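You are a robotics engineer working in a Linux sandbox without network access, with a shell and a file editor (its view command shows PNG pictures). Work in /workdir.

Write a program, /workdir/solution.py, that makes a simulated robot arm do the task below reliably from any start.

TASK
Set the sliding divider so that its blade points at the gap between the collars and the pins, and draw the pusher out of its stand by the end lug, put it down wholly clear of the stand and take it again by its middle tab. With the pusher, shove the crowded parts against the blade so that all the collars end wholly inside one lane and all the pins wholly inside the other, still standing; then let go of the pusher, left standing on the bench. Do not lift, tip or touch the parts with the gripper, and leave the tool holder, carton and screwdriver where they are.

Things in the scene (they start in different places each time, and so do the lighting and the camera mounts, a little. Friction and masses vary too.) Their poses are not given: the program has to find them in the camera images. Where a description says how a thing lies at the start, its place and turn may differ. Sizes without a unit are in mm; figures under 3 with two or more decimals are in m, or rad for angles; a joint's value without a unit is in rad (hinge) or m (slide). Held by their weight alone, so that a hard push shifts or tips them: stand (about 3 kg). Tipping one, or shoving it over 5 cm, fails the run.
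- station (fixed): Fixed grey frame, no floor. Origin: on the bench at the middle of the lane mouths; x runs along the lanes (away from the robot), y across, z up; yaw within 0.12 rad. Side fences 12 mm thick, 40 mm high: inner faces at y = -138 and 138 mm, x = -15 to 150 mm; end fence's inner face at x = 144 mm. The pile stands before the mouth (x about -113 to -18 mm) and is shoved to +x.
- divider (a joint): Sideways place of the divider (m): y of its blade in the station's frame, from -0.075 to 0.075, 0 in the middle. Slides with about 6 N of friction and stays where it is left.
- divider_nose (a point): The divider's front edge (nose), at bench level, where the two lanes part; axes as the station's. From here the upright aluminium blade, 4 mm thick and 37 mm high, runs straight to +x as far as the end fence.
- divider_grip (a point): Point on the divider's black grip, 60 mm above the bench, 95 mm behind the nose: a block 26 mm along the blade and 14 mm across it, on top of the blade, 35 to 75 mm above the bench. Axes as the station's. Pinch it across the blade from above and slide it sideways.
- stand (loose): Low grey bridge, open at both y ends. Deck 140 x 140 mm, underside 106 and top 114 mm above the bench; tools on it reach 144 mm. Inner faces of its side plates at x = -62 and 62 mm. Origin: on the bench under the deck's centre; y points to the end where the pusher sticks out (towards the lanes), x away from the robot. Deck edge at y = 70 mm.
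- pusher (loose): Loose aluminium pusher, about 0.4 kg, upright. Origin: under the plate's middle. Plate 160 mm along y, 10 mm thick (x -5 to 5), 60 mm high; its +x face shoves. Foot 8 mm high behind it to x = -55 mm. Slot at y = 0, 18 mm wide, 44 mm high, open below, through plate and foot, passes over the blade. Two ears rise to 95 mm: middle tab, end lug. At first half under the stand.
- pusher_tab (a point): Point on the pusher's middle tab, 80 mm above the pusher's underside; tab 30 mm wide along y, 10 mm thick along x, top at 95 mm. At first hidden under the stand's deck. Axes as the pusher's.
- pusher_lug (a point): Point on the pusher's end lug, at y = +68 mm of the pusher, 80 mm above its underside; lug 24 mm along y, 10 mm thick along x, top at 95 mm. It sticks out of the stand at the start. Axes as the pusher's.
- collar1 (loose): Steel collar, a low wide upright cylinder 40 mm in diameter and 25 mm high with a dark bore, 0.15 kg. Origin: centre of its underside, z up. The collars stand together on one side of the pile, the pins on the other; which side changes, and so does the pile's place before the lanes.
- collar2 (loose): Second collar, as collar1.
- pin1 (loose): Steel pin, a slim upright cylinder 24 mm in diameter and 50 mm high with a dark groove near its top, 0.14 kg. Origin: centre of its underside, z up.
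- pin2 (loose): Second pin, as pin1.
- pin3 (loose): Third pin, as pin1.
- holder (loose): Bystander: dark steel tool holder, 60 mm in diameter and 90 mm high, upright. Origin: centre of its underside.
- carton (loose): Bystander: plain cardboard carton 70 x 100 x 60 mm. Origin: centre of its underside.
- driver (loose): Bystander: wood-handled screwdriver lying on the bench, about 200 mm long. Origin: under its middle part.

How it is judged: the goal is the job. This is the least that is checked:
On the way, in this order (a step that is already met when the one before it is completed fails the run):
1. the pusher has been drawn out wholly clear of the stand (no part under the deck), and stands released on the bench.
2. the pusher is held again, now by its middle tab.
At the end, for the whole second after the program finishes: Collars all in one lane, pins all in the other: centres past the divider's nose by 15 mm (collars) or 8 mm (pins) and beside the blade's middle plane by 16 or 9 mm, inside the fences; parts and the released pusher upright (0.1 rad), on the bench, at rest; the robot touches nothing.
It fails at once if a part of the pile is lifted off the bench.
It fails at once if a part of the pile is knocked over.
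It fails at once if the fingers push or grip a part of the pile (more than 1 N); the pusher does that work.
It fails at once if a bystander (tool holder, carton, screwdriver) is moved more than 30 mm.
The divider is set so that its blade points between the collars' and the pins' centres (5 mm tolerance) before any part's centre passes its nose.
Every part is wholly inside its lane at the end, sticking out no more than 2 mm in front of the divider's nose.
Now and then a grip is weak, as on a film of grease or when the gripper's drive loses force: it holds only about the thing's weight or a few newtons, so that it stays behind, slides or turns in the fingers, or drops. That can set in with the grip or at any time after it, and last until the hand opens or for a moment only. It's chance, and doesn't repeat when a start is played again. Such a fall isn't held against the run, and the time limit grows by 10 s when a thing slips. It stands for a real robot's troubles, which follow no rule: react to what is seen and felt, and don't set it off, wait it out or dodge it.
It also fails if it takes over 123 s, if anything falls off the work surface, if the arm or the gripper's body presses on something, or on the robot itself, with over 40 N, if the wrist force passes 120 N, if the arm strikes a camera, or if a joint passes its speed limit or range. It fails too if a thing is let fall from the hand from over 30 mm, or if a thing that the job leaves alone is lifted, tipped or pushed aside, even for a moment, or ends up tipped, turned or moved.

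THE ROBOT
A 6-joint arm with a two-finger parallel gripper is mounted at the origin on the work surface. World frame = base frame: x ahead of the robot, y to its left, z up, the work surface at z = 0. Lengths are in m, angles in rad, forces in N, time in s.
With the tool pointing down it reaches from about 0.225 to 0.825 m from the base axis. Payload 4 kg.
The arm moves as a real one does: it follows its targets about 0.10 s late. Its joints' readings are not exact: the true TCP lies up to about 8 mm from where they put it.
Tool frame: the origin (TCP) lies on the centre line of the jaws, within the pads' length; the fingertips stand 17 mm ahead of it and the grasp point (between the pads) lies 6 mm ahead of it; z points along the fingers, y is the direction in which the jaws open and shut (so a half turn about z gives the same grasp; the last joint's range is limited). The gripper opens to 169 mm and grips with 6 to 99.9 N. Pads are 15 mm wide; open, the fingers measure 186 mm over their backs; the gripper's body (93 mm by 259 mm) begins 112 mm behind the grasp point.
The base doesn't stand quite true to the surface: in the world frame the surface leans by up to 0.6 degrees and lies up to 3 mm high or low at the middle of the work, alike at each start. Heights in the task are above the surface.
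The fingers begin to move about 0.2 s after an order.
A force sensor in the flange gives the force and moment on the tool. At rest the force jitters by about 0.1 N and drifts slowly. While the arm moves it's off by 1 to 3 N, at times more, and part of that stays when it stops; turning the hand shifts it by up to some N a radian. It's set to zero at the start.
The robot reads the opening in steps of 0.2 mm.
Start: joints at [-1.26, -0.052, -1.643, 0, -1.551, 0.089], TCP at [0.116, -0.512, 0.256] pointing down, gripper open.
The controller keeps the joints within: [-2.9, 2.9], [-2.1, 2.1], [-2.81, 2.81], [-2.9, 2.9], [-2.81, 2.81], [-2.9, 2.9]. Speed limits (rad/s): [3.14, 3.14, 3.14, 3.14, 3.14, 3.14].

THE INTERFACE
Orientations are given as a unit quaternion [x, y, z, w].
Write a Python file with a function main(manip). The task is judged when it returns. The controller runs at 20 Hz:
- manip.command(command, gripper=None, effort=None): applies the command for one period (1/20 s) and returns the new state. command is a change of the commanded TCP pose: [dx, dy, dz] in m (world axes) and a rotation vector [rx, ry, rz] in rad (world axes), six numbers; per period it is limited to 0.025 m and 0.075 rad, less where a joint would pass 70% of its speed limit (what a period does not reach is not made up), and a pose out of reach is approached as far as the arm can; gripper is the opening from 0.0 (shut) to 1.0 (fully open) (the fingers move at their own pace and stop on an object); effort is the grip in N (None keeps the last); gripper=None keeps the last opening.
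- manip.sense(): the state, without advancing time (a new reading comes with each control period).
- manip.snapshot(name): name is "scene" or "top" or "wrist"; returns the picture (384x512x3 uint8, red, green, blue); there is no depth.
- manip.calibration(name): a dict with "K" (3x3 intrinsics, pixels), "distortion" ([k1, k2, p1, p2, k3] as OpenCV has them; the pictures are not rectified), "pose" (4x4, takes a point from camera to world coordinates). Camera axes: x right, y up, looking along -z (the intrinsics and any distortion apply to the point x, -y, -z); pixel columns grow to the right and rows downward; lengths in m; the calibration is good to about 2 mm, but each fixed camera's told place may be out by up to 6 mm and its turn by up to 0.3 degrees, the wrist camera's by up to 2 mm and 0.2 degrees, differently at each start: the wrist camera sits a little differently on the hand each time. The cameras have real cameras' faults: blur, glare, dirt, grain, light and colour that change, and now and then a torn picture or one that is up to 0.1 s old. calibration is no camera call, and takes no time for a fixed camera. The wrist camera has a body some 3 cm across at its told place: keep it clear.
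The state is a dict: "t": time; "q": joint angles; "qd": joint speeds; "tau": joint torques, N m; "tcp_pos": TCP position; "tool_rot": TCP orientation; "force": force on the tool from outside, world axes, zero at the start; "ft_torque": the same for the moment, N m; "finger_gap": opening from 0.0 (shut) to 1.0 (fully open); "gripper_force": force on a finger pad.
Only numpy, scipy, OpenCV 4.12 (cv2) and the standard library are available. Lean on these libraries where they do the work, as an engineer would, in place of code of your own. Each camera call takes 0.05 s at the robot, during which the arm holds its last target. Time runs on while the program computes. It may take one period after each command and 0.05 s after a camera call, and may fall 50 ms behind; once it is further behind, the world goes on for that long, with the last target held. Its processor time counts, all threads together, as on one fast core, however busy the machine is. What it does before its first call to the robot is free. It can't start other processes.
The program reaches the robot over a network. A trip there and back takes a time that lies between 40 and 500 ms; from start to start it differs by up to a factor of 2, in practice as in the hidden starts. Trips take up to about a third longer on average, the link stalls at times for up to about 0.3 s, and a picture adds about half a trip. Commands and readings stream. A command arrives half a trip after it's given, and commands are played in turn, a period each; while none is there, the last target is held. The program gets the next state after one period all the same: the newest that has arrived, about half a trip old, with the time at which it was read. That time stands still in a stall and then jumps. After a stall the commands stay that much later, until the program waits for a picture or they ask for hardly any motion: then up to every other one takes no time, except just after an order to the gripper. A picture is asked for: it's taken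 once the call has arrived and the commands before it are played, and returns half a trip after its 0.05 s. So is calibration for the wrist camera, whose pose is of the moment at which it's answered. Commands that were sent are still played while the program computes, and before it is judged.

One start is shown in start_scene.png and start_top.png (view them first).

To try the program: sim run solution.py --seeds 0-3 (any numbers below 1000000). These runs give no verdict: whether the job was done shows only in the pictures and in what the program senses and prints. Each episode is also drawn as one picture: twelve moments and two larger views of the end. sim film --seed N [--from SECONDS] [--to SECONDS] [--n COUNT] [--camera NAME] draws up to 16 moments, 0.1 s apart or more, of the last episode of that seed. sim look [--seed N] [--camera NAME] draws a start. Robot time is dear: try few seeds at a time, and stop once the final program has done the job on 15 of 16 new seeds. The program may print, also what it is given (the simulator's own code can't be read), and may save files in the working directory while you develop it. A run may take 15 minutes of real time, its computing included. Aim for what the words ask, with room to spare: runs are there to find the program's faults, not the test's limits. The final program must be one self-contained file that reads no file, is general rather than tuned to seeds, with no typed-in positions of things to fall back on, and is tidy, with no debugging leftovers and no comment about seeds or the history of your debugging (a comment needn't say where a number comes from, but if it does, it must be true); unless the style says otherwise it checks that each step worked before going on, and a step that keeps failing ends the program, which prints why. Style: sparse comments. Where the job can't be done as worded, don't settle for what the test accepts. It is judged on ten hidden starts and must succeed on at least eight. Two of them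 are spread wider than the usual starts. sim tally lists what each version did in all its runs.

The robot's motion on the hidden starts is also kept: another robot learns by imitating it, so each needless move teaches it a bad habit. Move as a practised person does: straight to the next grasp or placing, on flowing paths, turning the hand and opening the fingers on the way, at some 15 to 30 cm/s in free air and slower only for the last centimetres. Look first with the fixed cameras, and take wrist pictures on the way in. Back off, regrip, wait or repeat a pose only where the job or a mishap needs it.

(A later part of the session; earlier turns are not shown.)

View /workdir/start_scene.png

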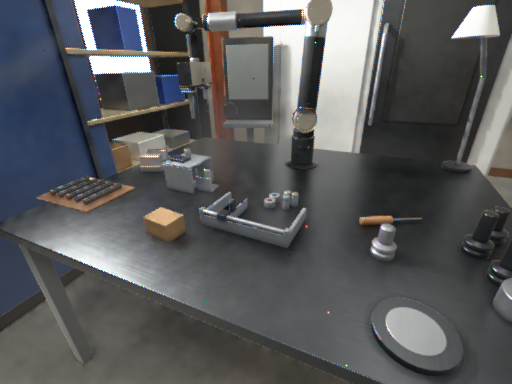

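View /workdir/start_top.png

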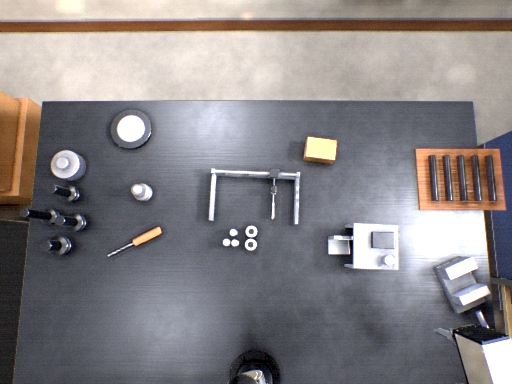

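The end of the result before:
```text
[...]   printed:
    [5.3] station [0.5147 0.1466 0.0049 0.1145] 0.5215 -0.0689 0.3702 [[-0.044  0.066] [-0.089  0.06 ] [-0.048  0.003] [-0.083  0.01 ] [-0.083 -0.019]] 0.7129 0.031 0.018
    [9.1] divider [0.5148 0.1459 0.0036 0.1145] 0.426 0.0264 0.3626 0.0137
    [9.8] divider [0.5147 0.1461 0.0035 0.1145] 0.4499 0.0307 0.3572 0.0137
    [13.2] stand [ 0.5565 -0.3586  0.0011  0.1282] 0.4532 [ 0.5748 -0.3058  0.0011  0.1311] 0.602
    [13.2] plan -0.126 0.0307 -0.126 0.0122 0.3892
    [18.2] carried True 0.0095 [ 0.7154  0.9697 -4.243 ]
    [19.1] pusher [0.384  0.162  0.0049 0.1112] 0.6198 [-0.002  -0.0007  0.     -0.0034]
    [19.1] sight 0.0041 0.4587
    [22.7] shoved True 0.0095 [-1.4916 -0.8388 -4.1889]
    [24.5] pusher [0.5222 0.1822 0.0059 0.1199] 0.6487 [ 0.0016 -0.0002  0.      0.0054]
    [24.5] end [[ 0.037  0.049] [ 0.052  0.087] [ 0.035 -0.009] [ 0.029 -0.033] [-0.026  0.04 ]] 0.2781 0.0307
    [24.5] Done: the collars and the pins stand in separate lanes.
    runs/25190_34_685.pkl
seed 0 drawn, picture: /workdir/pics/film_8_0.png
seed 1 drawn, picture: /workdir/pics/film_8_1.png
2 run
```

View /workdir/pics/film_8_0.png

```bash
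cd /workdir; cat > show.py <<'E'
import pickle,sys,cv2,numpy as np
ims=[]
for f in sys.argv[1:]:
    d=pickle.load(open(f,'rb')); w=[cv2.resize(s[1][:310,:,::-1],None,fx=1.25,fy=1.25,interpolation=2) for s in d['shots'] if s[0]=='wrist']
    w+=[w[0]*0]*(-len(w)%3); ims+=[np.hstack(w[i:i+3]) for i in range(0,len(w),3)]
cv2.imwrite('pics/a.png',np.vstack(ims))
E
cat > log.py <<'E'
import pickle,sys,numpy as np
np.set_printoptions(precision=1,suppress=True,linewidth=200)
d=pickle.load(open(sys.argv[1],'rb')); p0=d['cal']['wrist_state']['tcp_pos']
k=int(sys.argv[4]) if len(sys.argv)>4 else 2
for c,g,s in d['log'][::k]:
    if float(sys.argv[2])<s['t']<float(sys.argv[3]): print(f"{s['t']:.2f}",(p0+c[:3])*1e3,s['tcp_pos']*1e3,g if g is None else round(g,2),round(s['finger_gap']*169,1),round(s['gripper_force'],1),s['force'],s['ft_torque']*100)
E
python3 show.py runs/*.pkl; python3 log.py runs/25189*.pkl 6 23
```

View /workdir/pics/a.png

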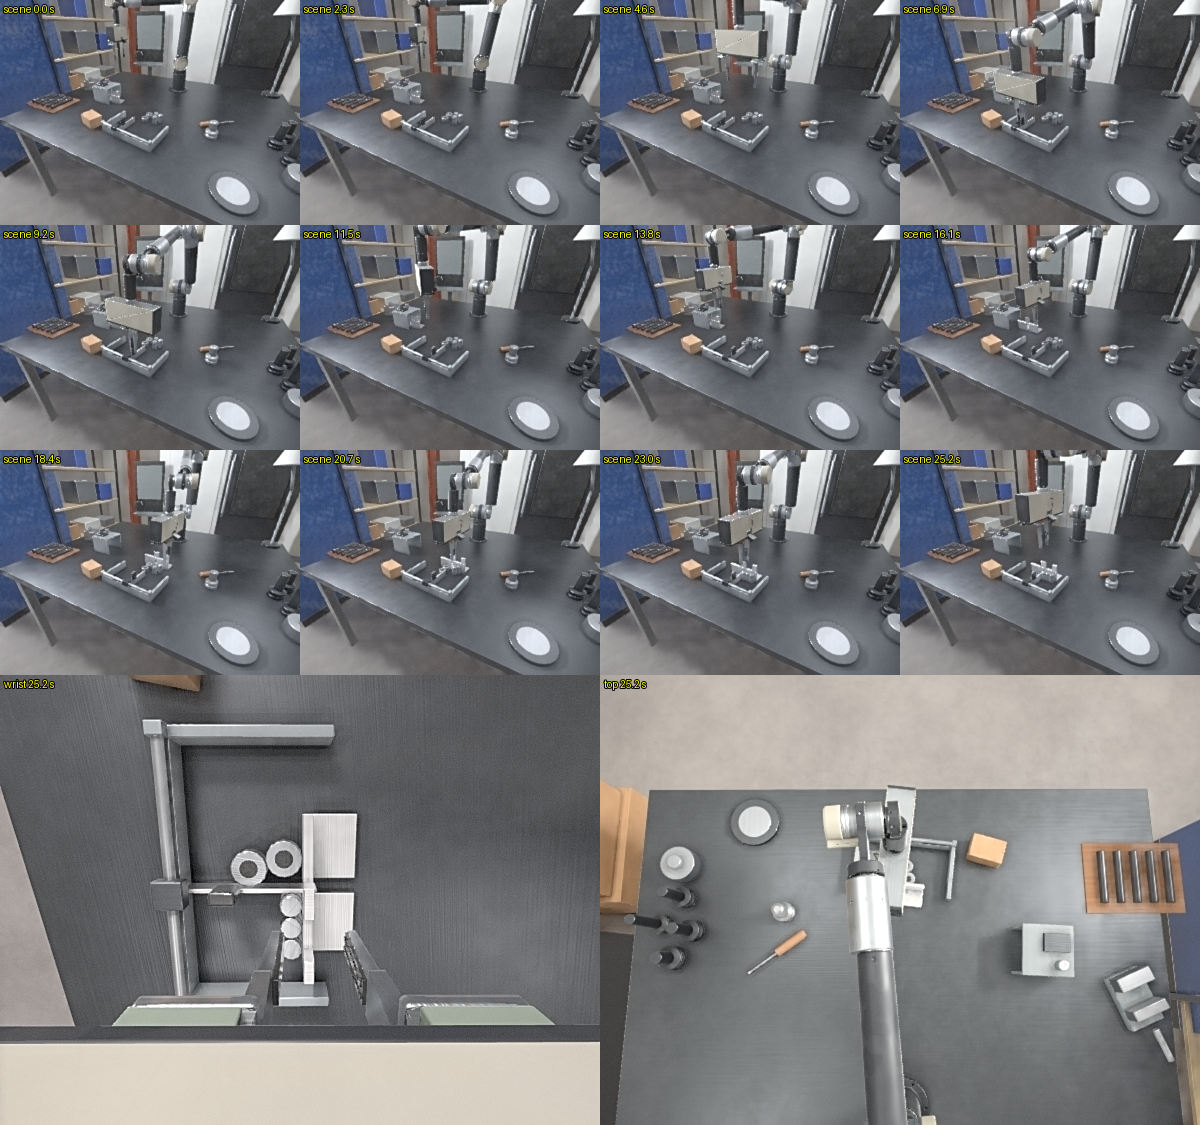

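```text
6.02 [698.6 -65.7 131.3] [649.7 -39.  199.2] 0.24 95.6 0.0 [-7.3 -2.   1. ] [-4.7 23.4  5.7]
6.12 [708.  -71.1 110.5] [667.  -48.6 179.2] 0.24 70.4 0.0 [-7.4 -2.4  0. ] [-8.2 21.4  5. ]
6.20 [712.9 -73.9  94.8] [680.3 -56.3 161.8] 0.24 49.5 0.0 [-6.5 -3.1  0.8] [-8.1 16.3  4.8]
6.31 [714.8 -75.   85.1] [694.9 -65.7 137.9] 0.24 41.1 0.0 [-8.1 -3.7 -0.8] [-5.1 16.4  5. ]
6.41 [715.6 -75.4  79.2] [704.7 -72.8 117.4] 0.24 40.1 0.0 [-6.4 -3.2 -0.9] [-9.9 12.5  5.2]
6.52 [716.  -75.6  73.3] [710.9 -76.3  98.8] 0.24 40.1 0.0 [-8.1 -4.2 -2.7] [-11.1  18.4   5. ]
6.60 [716.  -75.6  70. ] [714.4 -77.   90.5] 0.24 40.1 0.0 [-6.9 -3.6 -1.2] [-9.3 17.3  5.2]
6.71 [716.  -75.6  70. ] [716.6 -76.9  84.2] 0.0 40.1 0.0 [-5.5 -2.1  0.3] [-5.2 17.   5.1]
6.81 [716.  -75.6  70. ] [716.8 -76.8  78.2] 0.0 40.1 0.0 [-7.  -3.2 -0.7] [-6.7 21.9  5.8]
6.91 [716.  -75.6  70. ] [716.2 -76.7  73.3] 0.0 40.1 0.0 [-7.4 -1.9 -0. ] [-5.1 21.1  5.2]
7.02 [716.  -75.6  70. ] [715.9 -76.6  72. ] 0.0 40.1 0.0 [-7.2 -2.6 -0.2] [-6.4 21.3  5.4]
7.10 [716.  -75.6  70. ] [715.9 -76.6  71.9] 0.0 34.6 0.0 [-7.1 -2.3  0.1] [-5.8 21.9  5.9]
7.21 [716.  -75.6  70. ] [715.9 -75.8  71.8] 0.0 13.7 50.3 [-7.2 -4.6 -0.1] [-89.7  15.6  12.5]
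7.32 [716.1 -74.8  70. ] [715.9 -75.8  71.8] None 13.7 50.0 [-6.7 -2.4 -0.2] [-6.  19.   4.7]
7.38 [716.8 -68.2  70. ] [715.9 -75.8  71.7] None 13.7 50.0 [-6.2 -2.8  0.5] [-9.6 11.4  5.3]
7.51 [718.  -56.9  70. ] [715.9 -75.8  71.8] None 13.7 50.0 [-6.4 -2.4  0.6] [-9.6  9.3  5.5]
7.62 [719.3 -45.3  70. ] [715.9 -75.8  71.7] None 13.7 50.0 [-6.4 -4.7  0.9] [-55.3  11.7   6.6]
7.70 [720.6 -33.7  70. ] [715.9 -75.5  71.8] None 13.7 50.2 [ -7.4 -12.4  -0.2] [-161.4   25.2    7.7]
7.81 [721.8 -22.1  70. ] [716.9 -67.1  71.7] None 13.7 50.2 [ -6.  -10.5   2.5] [-130.8   13.2   12.1]
7.90 [723.  -10.7  70. ] [718.1 -56.9  71.7] None 13.7 50.3 [-4.6 -9.8  6.4] [-131.7  -32.3   13. ]
8.02 [723.7  -4.1  70. ] [719.6 -43.4  71.7] None 13.7 50.3 [ -5.5 -11.6   5.7] [-128.9  -19.    12.1]
8.09 [723.8  -3.3  70. ] [720.7 -34.7  71.7] None 13.7 50.3 [-6.8 -9.8  7.4] [-123.3   18.9   12.3]
8.22 [723.8  -3.3  70. ] [722.3 -20.4  71.8] None 13.7 50.3 [-7.5 -9.5  7.2] [-112.2   17.8   11.4]
8.70 [723.9  -2.5  70. ] [723.6  -9.2  71.8] None 13.7 50.3 [-6.4 -9.1  6.8] [-76.7  11.4   6.9]
8.81 [724.4   2.3  70. ] [723.6  -9.2  71.8] None 13.7 50.3 [-6.5 -9.3  6.9] [-77.2  12.5   7.2]
8.92 [724.5   3.1  70. ] [723.6  -9.2  71.8] None 13.7 50.3 [-6.6 -9.2  6.8] [-76.8  11.9   7. ]
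8.99 [724.5   3.1  70. ] [723.7  -8.8  71.8] None 13.7 50.3 [ -6.7 -10.9   7.4] [-97.1  12.6  10.7]
9.45 [724.5   3.1  70. ] [724.4  -3.   71.8] 0.24 13.7 50.3 [-6.4 -9.2  6.9] [-78.   12.    7.9]
9.56 [724.5   3.1  70. ] [724.4  -3.   71.8] 0.24 13.7 50.3 [-6.2 -9.   7.1] [-78.9  11.4   8.2]
9.68 [724.5   3.1  70. ] [724.4  -3.   71.8] 0.24 13.7 50.3 [-6.3 -9.2  7. ] [-78.4  12.    7.4]
9.78 [724.5   3.1  70. ] [724.4  -3.   71.8] 0.24 13.7 50.3 [-6.5 -9.3  7.2] [-78.4  12.    8.2]
9.88 [724.5   3.1  70. ] [723.9  -1.   71. ] 0.24 17.9 2.4 [-7.4 -5.9  0.5] [-101.9    4.3    8.6]
9.97 [724.5   3.1  71.4] [723.3   3.3  69.9] 0.47 34.8 0.0 [-8.1 -3.4 -0. ] [-10.1  22.7   5.1]
10.07 [724.3   2.8  77.6] [723.    5.2  69.6] 0.47 39.3 0.0 [-7.5 -2.8 -0.3] [-8.4 21.2  6. ]
10.17 [722.5   1.2  90.6] [722.9   5.4  69.6] 0.47 39.8 0.0 [-7.3 -2.4 -0.3] [-7.3 21.   4.7]
10.28 [717.1  -3.9 107.9] [723.    5.4  70.8] 0.47 40.1 0.0 [-6.7 -3.5 -0.8] [-10.6  18.4   5.1]
10.38 [707.1 -13.3 125.9] [722.3   5.3  74.6] 0.47 42.8 0.0 [-7.  -2.3 -2.6] [-3.5 20.6  5.7]
10.47 [694.9 -24.8 140.5] [721.1   3.6  85.5] 0.47 61.5 0.0 [-5.2 -1.5 -1.3] [ 0.5 13.6  5. ]
10.57 [681.7 -37.2 152.2] [717.9  -1.  102.8] 0.47 77.4 0.0 [-6.6 -3.   1.5] [-4.9 20.1  6.2]
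10.67 [668.2 -50.  161.8] [713.   -7.7 119.6] 0.47 79.6 0.0 [-3.7 -2.8  2.1] [1.6 8.3 4.6]
10.78 [654.3 -63.  169.9] [700.9 -20.4 139.9] 0.47 79.9 0.0 [-7.6 -3.1  0.6] [-1.6 15.5  4.4]
10.87 [640.3 -76.2 176.9] [690.4 -30.7 150.9] 0.47 79.9 0.0 [-7.5 -3.  -0.2] [-3.1 18.7  3.9]
10.97 [626.2 -89.5 183. ] [675.8 -44.5 162.5] 0.47 79.9 0.0 [-5.  -2.1  0. ] [-2.  15.6  3.7]
11.07 [ 611.9 -102.9  188.3] [662.  -57.6 171.2] 0.47 79.9 0.0 [-5.4 -0.7 -2.2] [-1.2 18.2  4. ]
11.18 [ 597.7 -116.3  193.1] [646.8 -71.9 179.3] 0.47 79.9 0.0 [-5.8  0.3 -2.1] [-0.5 13.7  2.7]
11.28 [ 583.3 -129.8  197.3] [632.7 -85.3 185.7] 0.47 79.9 0.0 [-5.2 -0.2 -0.2] [ 1.2 12.5  2.4]
11.38 [ 569.  -143.3  201.1] [618.5 -98.7 191.3] 0.47 79.9 0.0 [-4.2 -0.5 -0.3] [ 4.8 11.8  2.3]
11.48 [ 554.6 -156.9  204.5] [ 604.2 -112.2  196.3] 0.47 79.9 0.0 [-3.5  0.1 -2.4] [ 1.2 10.6  1.4]
11.58 [ 540.2 -170.4  207.5] [ 589.9 -125.7  200.7] 0.47 79.9 0.0 [-3.4  0.9 -0.9] [3.5 7.1 1.4]
11.68 [ 525.8 -184.   210.2] [ 575.5 -139.3  204.6] 0.47 79.9 0.0 [-2.  -1.5  1.6] [4.2 4.2 1.1]
11.78 [ 511.3 -197.6  212.7] [ 562.3 -151.8  207.9] 0.47 79.9 0.0 [-1.8 -0.5  0.3] [5.1 3.3 1.7]
11.88 [ 496.9 -211.2  214.9] [ 547.9 -165.4  211.1] 0.47 79.9 0.0 [-2.1 -1.1 -0.6] [3.3 0.2 0.5]
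11.97 [ 484.5 -222.8  216.6] [ 533.5 -179.   214. ] 0.47 79.9 0.0 [-0.3 -1.  -0.9] [ 2.1  2.7 -0.1]
12.07 [ 475.8 -231.   217.7] [ 520.2 -191.5  216.3] 0.47 79.9 0.0 [ 0.5  0.1 -1. ] [ 2.3 -2.2  0.6]
12.18 [ 471.6 -235.   218.2] [ 503.4 -207.5  219.1] 0.47 79.9 0.0 [ 0.9  0.3 -0.1] [ 3.2 -0.7  0.3]
12.28 [ 468.5 -237.9  218.6] [ 489.5 -220.9  221. ] 0.47 79.9 0.0 [ 0.7  0.5 -0.8] [ 0.9 -2.4 -0.5]
12.35 [ 468.5 -237.9  218.6] [ 481.3 -227.5  222. ] None 79.9 0.0 [-0.6  2.  -0.2] [11.9 19.1  0.5]
12.48 [ 468.5 -237.9  218.6] [ 472.6 -235.5  222.4] None 79.9 0.0 [1.5 0.3 0.4] [-2.9 -7.2  0.1]
13.18 [ 468.6 -240.1  216.2] [ 468.6 -238.7  220.1] 0.24 79.9 0.0 [ 1.7 -0.3 -0.2] [ 0.5 -8.8  0.4]
13.28 [ 468.9 -246.4  208.8] [ 468.6 -238.7  220. ] 0.24 79.9 0.0 [ 1.7 -0.5 -0.4] [-0.6 -7.3  0.1]
13.36 [ 469.2 -256.3  195.9] [ 468.5 -238.7  220. ] 0.24 79.9 0.0 [ 1.7 -0.4 -0.1] [-0.1 -7.6 -1.1]
13.45 [ 469.7 -268.6  176.7] [ 468.7 -238.9  219.2] 0.24 79.9 0.0 [0.5 0.7 1.7] [ 2.3 -3.8  0.1]
13.56 [ 470.1 -280.1  152.4] [ 468.8 -243.2  213. ] 0.24 69.7 0.0 [0.8 0.8 0.3] [ 9.4 -7.2  0.4]
13.68 [ 470.3 -286.9  130.5] [ 469.4 -254.8  198.4] 0.24 45.3 0.0 [1.6 0.6 1.5] [ 4.9 -5.3 -0.1]
13.78 [ 470.5 -290.   114.3] [ 469.9 -267.3  179.3] 0.24 40.6 0.0 [ 0.6 -0.6  2.8] [ 1.7 -5.6  0.4]
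13.86 [ 470.5 -291.1  104.5] [ 470.8 -278.   159.7] 0.24 40.1 0.0 [ 1.3 -0.5  0.2] [ -6.3 -20.8   1.5]
13.97 [ 470.5 -291.5   98.6] [ 469.6 -288.   133.4] 0.24 40.1 0.0 [-0.9 -0.7  2.3] [-5.7 -5.6  0.5]
14.07 [ 470.5 -291.7   92.8] [ 469.4 -291.2  117.8] 0.24 40.1 0.0 [ 1.   0.4 -0.3] [-4.6 -3.3 -0.3]
14.17 [ 470.5 -291.7   89.7] [ 469.4 -292.4  107. ] 0.24 40.1 0.0 [0.9 0.2 0. ] [-1.6 -6.3 -0.4]
14.26 [ 470.5 -291.7   89.7] [ 469.8 -292.6  102. ] 0.0 40.1 0.0 [ 0.8 -0.3 -0.5] [ 2.2 -5.2 -0.1]
14.37 [ 470.5 -291.7   89.7] [ 470.1 -292.8   96.4] 0.0 40.1 0.0 [ 0.9 -0.2 -0.3] [ 0.  -7.   0.5]
14.47 [ 470.5 -291.7   89.7] [ 469.8 -292.6   91.9] 0.0 40.1 0.0 [ 1.2 -0.6 -0.8] [-1.  -5.9 -0.3]
14.56 [ 470.5 -291.7   89.7] [ 469.8 -292.6   91.2] 0.0 40.1 0.0 [ 0.9 -0.8 -0.1] [-1.2 -5.  -0.7]
14.65 [ 470.5 -291.7   89.7] [ 469.9 -292.7   91.2] 0.0 35.8 0.0 [ 0.9 -0.8 -0.3] [-0.4 -5.  -1. ]
14.77 [ 470.5 -291.7   89.7] [ 469.8 -292.6   91.2] 0.0 10.5 0.3 [ 0.9 -0.8  0.4] [-12.2   7.1   1. ]
14.88 [ 470.5 -291.7   89.7] [ 469.8 -292.6   91.2] 0.0 9.5 80.0 [ 0.9 -1.  -0. ] [-9.6 -2.  -0.3]
14.94 [ 470.6 -287.3   92.3] [ 469.9 -292.6   91.2] None 9.5 80.0 [ 0.7 -1.2 -0.1] [-9.  -1.2  0.2]
15.07 [ 470.7 -279.3   94.4] [ 470.  -292.5   91.1] None 9.5 80.0 [ 0.6 -1.   1. ] [-12.2   0.3   0.2]
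15.15 [ 470.9 -262.6   94.6] [ 470.  -292.4   91.1] None 9.5 80.0 [-0.2 -1.4  0.9] [-18.7   4.1  -0.9]
15.27 [ 471.2 -242.8   94.6] [ 470.4 -289.4   91.3] None 9.5 80.0 [ 1.3 -1.3 -3.3] [ -9.7 -14.7  -0.4]
15.38 [ 471.5 -222.9   94.5] [ 469.9 -281.6   92.9] None 9.5 80.0 [ 1.3 -3.5 -3.9] [-5.7 -6.4 -1.1]
15.47 [ 471.9 -203.1   94.5] [ 470.1 -266.7   94.1] None 9.5 80.0 [ 0.5 -1.9 -3.5] [ 6.  -8.3 -0.5]
15.57 [ 472.2 -183.3   94.5] [ 470.6 -248.3   94.5] None 9.5 80.0 [ 1.2 -2.2 -3.4] [ 18.5 -17.5   0.6]
15.68 [ 472.6 -163.4   94.4] [ 470.7 -228.9   94.6] None 9.5 80.0 [ 2.7 -0.5 -4.4] [ 23.6 -11.7  -0. ]
15.76 [ 473.1 -143.6   94.4] [ 470.9 -212.3   94.6] None 9.5 80.0 [ 2.9 -0.1 -4.8] [ 23.6 -12.1   0.2]
15.88 [ 473.6 -123.8   94.4] [ 471.4 -189.1   94.7] None 9.5 80.0 [ 1.8 -0.1 -4.5] [ 24.  -11.3   0.4]
15.97 [ 474.3 -104.    94.3] [ 471.9 -169.3   94.7] None 9.5 80.0 [ 1.4  0.5 -4.7] [ 23.5 -12.7  -0. ]
16.07 [475.2 -84.1  94.3] [ 472.5 -149.5   94.7] None 9.5 80.0 [ 2.4 -0.9 -3.5] [ 22.3 -15.7   0.3]
16.18 [476.4 -64.3  94.3] [ 473.  -129.6   94.7] None 9.5 80.0 [ 1.3 -0.8 -3.9] [ 21.9 -14.   -0.4]
16.27 [478.  -44.6  94.2] [ 473.6 -109.7   94.7] None 9.5 80.0 [ 2.  -1.4 -4.7] [ 23.9 -14.1   0.7]
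16.38 [480.2 -24.8  94.2] [474.4 -89.8  94.7] None 9.5 80.0 [ 0.6 -1.8 -4.3] [ 23.  -13.7   0.4]
16.40 [483.   -5.2  94.2] [474.7 -84.9  94.7] None 9.5 80.0 [-0.4 -1.9 -3.7] [ 22.  -12.4  -0.6]
16.57 [487.   14.2  94.1] [476.9 -50.   94.6] None 9.5 80.0 [ 0.6 -1.1 -4.3] [ 21.2 -12.8  -0.7]
16.67 [492.3  33.4  94.1] [478.1 -33.4  94.5] None 9.5 80.0 [ 0.7 -0.2 -4.2] [ 20.7 -11.3   3.3]
16.77 [498.8  52.2  94.1] [479.  -17.4  94. ] None 9.5 80.0 [ 0.2 -0.6 -4.3] [21.8 -9.5 -0.3]
16.87 [505.4  69.1  94. ] [481.1   2.1  93.4] None 9.5 80.0 [ 2.2 -1.6 -3.6] [ 19.9 -13.3  -1. ]
16.98 [510.6  81.4  93.1] [485.5  23.6  93.5] None 9.5 80.0 [ 0.2 -0.8 -3.9] [ 22.  -11.7  -0.3]
17.07 [512.5  85.5  90.4] [490.4  41.2  93.5] None 9.5 80.0 [ 1.3 -2.2 -3.6] [ 19.2 -13.4  -0.1]
17.18 [513.4  87.6  89. ] [497.4  60.8  93.5] 0.24 9.5 80.0 [ 1.2  0.2 -3.5] [ 30.5 -16.4   0. ]
17.25 [513.4  87.6  89. ] [502.3  72.4  93.4] 0.24 9.5 80.0 [ 0.9 -0.1 -3.8] [ 37.1 -14.8  -1.4]
17.36 [513.4  87.6  89. ] [508.1  83.1  92.5] 0.24 9.5 80.0 [ 1.4 -0.5 -4. ] [ 33.6 -22.7  -0.9]
17.47 [513.4  87.6  89. ] [510.6  87.   91.2] 0.24 9.5 80.0 [ 0.9 -2.2  2.4] [ 2.1  0.8 -0.1]
17.57 [513.4  87.6  89. ] [511.6  87.5  91.1] 0.24 9.5 80.0 [-0.3 -1.6  1.6] [14.2 17.6 -0.3]
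17.65 [513.4  87.6  89. ] [512.3  87.6  90.8] 0.24 16.4 0.0 [ 0.6 -1.4 -2.3] [-2.5 -2.1 -1.3]
18.18 [513.3  86.8  89. ] [513.8  87.7  90.4] 0.24 40.1 0.0 [ 1. -0. -1.] [ 3.  -4.8  0.4]
18.27 [512.4  80.2  89. ] [513.8  87.6  90.4] 0.24 40.1 0.0 [ 0.7 -0.2 -0.9] [ 3.  -4.7  0.1]
18.39 [510.6  67.3  89. ] [513.8  87.5  90.4] 0.24 40.1 0.0 [ 0.8 -0.2 -0.6] [ 4.3 -4.6 -0. ]
18.46 [508.6  52.8  89. ] [513.9  87.   90.4] 0.24 40.1 0.0 [ 0.8  0.  -0.4] [ 6.7 -5.4 -0.6]
18.58 [506.8  40.4  89. ] [513.9  81.   90.5] 0.24 40.1 0.0 [1.5 1.3 0.1] [ 12.4 -10.9   0.1]
18.68 [505.9  33.7  89. ] [512.2  70.4  90.4] 0.24 40.1 0.0 [ 2.2  0.7 -0.5] [ 8.8 -9.1  0.8]
18.78 [505.1  27.9  89. ] [509.6  54.7  90.3] 0.24 40.1 0.0 [1.8 0.3 0.8] [ 2.9 -8.6  1.3]
18.89 [504.4  22.6  89. ] [507.3  39.4  90.4] 0.24 40.1 0.0 [ 3.1 -3.8 -0.3] [-31.5 -14.1  -0.1]
18.98 [504.2  21.7  89. ] [505.5  32.2  90.4] 0.0 40.1 0.0 [ 1.4 -1.2 -1.1] [-2.7 -4.5  0.2]
19.09 [504.2  21.7  89. ] [504.7  26.3  90.5] 0.0 40.1 0.0 [ 1.6 -1.  -1. ] [ 0.9 -9.1  0.9]
19.19 [504.2  21.7  89. ] [504.5  22.   90.5] 0.0 40.1 0.0 [ 0.3 -0.1 -0.5] [-1.3 -3.2  1.2]
19.28 [504.2  21.7  89. ] [504.2  20.8  90.5] 0.0 40.1 0.0 [ 1.2  0.1 -0.7] [ 1.  -6.7  0.9]
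19.38 [504.2  21.7  89. ] [504.2  21.   90.4] 0.0 39.1 0.0 [ 1.1  0.1 -1.2] [ 4.1 -8.2  0.4]
19.49 [504.2  21.7  89. ] [504.   21.2  90.4] 0.0 16.7 0.0 [ 1.7 -0.1 -0.7] [ 3.  -6.9  0.3]
19.56 [504.2  21.7  89. ] [504.   21.3  90.4] 0.0 9.5 80.0 [ 2.   0.2 -0.6] [  0.8 -14.8   1.9]
19.69 [506.6  23.2  90.5] [504.   21.3  90.4] None 9.5 80.0 [ 2.2  0.2 -0.4] [  0.2 -17.5   0.9]
19.78 [513.1  23.2  91. ] [504.   21.3  90.4] None 9.5 80.0 [ 2.6  0.3 -0.3] [ -3.5 -20.2  -0.5]
19.88 [520.   22.4  91. ] [503.9  21.3  90.4] None 9.5 80.0 [ 2.2  0.1 -0.4] [ -0.6 -26.9  -1.4]
19.98 [526.8  21.7  91. ] [503.6  21.6  90.4] None 9.5 80.0 [ 1.3 -0.5 -3.2] [  0.1 -11.2   1. ]
20.07 [533.7  21.   91. ] [506.9  22.7  90.7] None 9.5 80.0 [ 1.8  0.5 -4.9] [  3.5 -10.7   1.8]
20.18 [540.5  20.2  91. ] [516.1  24.1  91.4] None 9.5 80.0 [ 3.5 -0.7 -4.9] [  4.  -47.4  -0.3]
20.29 [547.4  19.5  91. ] [523.3  23.   91.7] None 9.5 80.0 [ 0.9 -0.6 -4. ] [ 0.  -3.2 -1.3]
20.39 [554.2  18.7  91. ] [529.4  21.8  91.8] None 9.5 80.0 [ 0.9 -0.2 -3.6] [ 0.9  6.2 -2.4]
20.48 [561.1  18.   91. ] [536.   20.8  91.9] None 9.5 80.0 [ 0.2 -0.5 -4.1] [ 5.5 19.  -0.3]
20.57 [567.9  17.3  91. ] [542.7  19.9  92. ] None 9.5 80.0 [ 0.7 -0.3 -4.1] [ 3.6 11.3 -0. ]
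20.69 [574.8  16.5  91. ] [551.2  18.9  92.1] None 9.5 80.0 [ 1.1 -0.2 -4.8] [ 2.7 20.3  0.9]
20.77 [581.6  15.8  91. ] [556.7  18.3  92.1] None 9.5 80.0 [-1.1  0.1 -4.1] [ 5.1 25.9  1.9]
20.89 [588.5  15.   91. ] [565.7  17.4  92.2] None 9.5 80.0 [ 0.3 -1.  -4.6] [ 5.1 18.9  0.4]
20.99 [595.3  14.3  90.9] [572.4  16.5  92.3] None 9.5 80.0 [-0.1 -1.2 -3.6] [ 3.  20.5  1. ]
21.09 [602.2  13.6  90.9] [579.2  15.7  92.3] None 9.5 80.0 [ 1.1 -0.7 -4.1] [ 2.4 18.6  0.9]
21.18 [609.   12.8  90.8] [584.9  15.   92.3] None 9.5 80.0 [ 0.1 -0.6 -3.5] [ 3.9 19.1  1.2]
21.29 [615.9  12.1  90.8] [592.9  14.1  92.3] None 9.5 80.0 [ 0.1  1.1 -4.5] [ 5.5 16.5  0.8]
21.38 [622.7  11.3  90.6] [599.   13.4  92.2] None 9.5 80.0 [-0.3  0.  -3.6] [ 3.  22.4  1.2]
21.49 [629.5  10.6  90.5] [606.4  12.7  92.2] None 9.5 80.0 [-0.6  0.1 -4.6] [ 7.4 27.5  1.3]
21.58 [636.4   9.9  90.3] [612.7  12.   92.1] None 9.5 80.0 [-0.1  0.2 -4.6] [ 5.5 19.3  0.4]
21.69 [639.7   9.5  90. ] [620.2  11.2  92. ] None 9.5 80.0 [-0.6  0.1 -3.5] [ 4.7 23.4  0.8]
21.77 [639.7   9.5  90. ] [625.9  10.6  91.9] 0.24 9.5 80.0 [ 0.8  1.  -3.8] [ 5.1 20.6  1.1]
21.86 [639.7   9.5  90. ] [631.6   9.9  91.8] 0.24 9.5 80.0 [ 0.7 -1.  -3. ] [ 1.7 21.9 -0.2]
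21.98 [639.7   9.5  90. ] [638.6   9.   91.4] 0.24 9.7 34.6 [ 0.6 -0.1 -3.4] [5.2 1.4 0.4]
22.09 [639.7   9.5  90. ] [639.5   8.5  91.6] 0.24 9.7 30.9 [ 0.6 -0.  -2.8] [6.4 4.6 0.9]
22.15 [639.7   9.5  90. ] [639.5   8.6  91.6] 0.24 10.7 0.4 [ 0.4 -0.  -2. ] [2.7 8.7 0.5]
22.15 [639.7   9.5  90. ] [639.5   8.6  91.6] 0.24 10.7 0.4 [ 0.4 -0.  -2. ] [2.7 8.7 0.5]
22.37 [639.7   9.5  90. ] [640.8   8.8  92. ] 0.24 39.1 0.0 [ 1.1  0.6 -0.5] [ 2.8 -5.7 -0. ]
22.49 [639.7   9.5  93.5] [640.4   8.9  92. ] None 39.8 0.0 [ 1.2  0.1 -0.5] [ 3.4 -6.9  0.6]
22.59 [639.7   9.5 103.8] [640.2   8.9  92. ] None 40.1 0.0 [ 1.3 -0.1 -0.2] [ 2.3 -7.   0.8]
22.68 [639.7   9.5 121. ] [640.1   9.   92. ] None 40.1 0.0 [ 1.4 -0.4 -0.7] [ 3.9 -6.6  0.5]
22.77 [639.7   9.5 145. ] [639.4   8.9  92.1] None 40.1 0.0 [ 1.9 -0.4 -1. ] [  2.1 -11.4   0.9]
22.88 [639.7   9.5 169.1] [637.9   8.8  95.8] None 40.1 0.0 [ 1.8  1.  -2.1] [ 4.4 -6.7  0.5]
22.99 [639.7   9.5 186.3] [638.2   8.8 110.1] None 40.1 0.0 [-0.3 -0.3 -2.2] [-1.6 -9.6  0. ]
```

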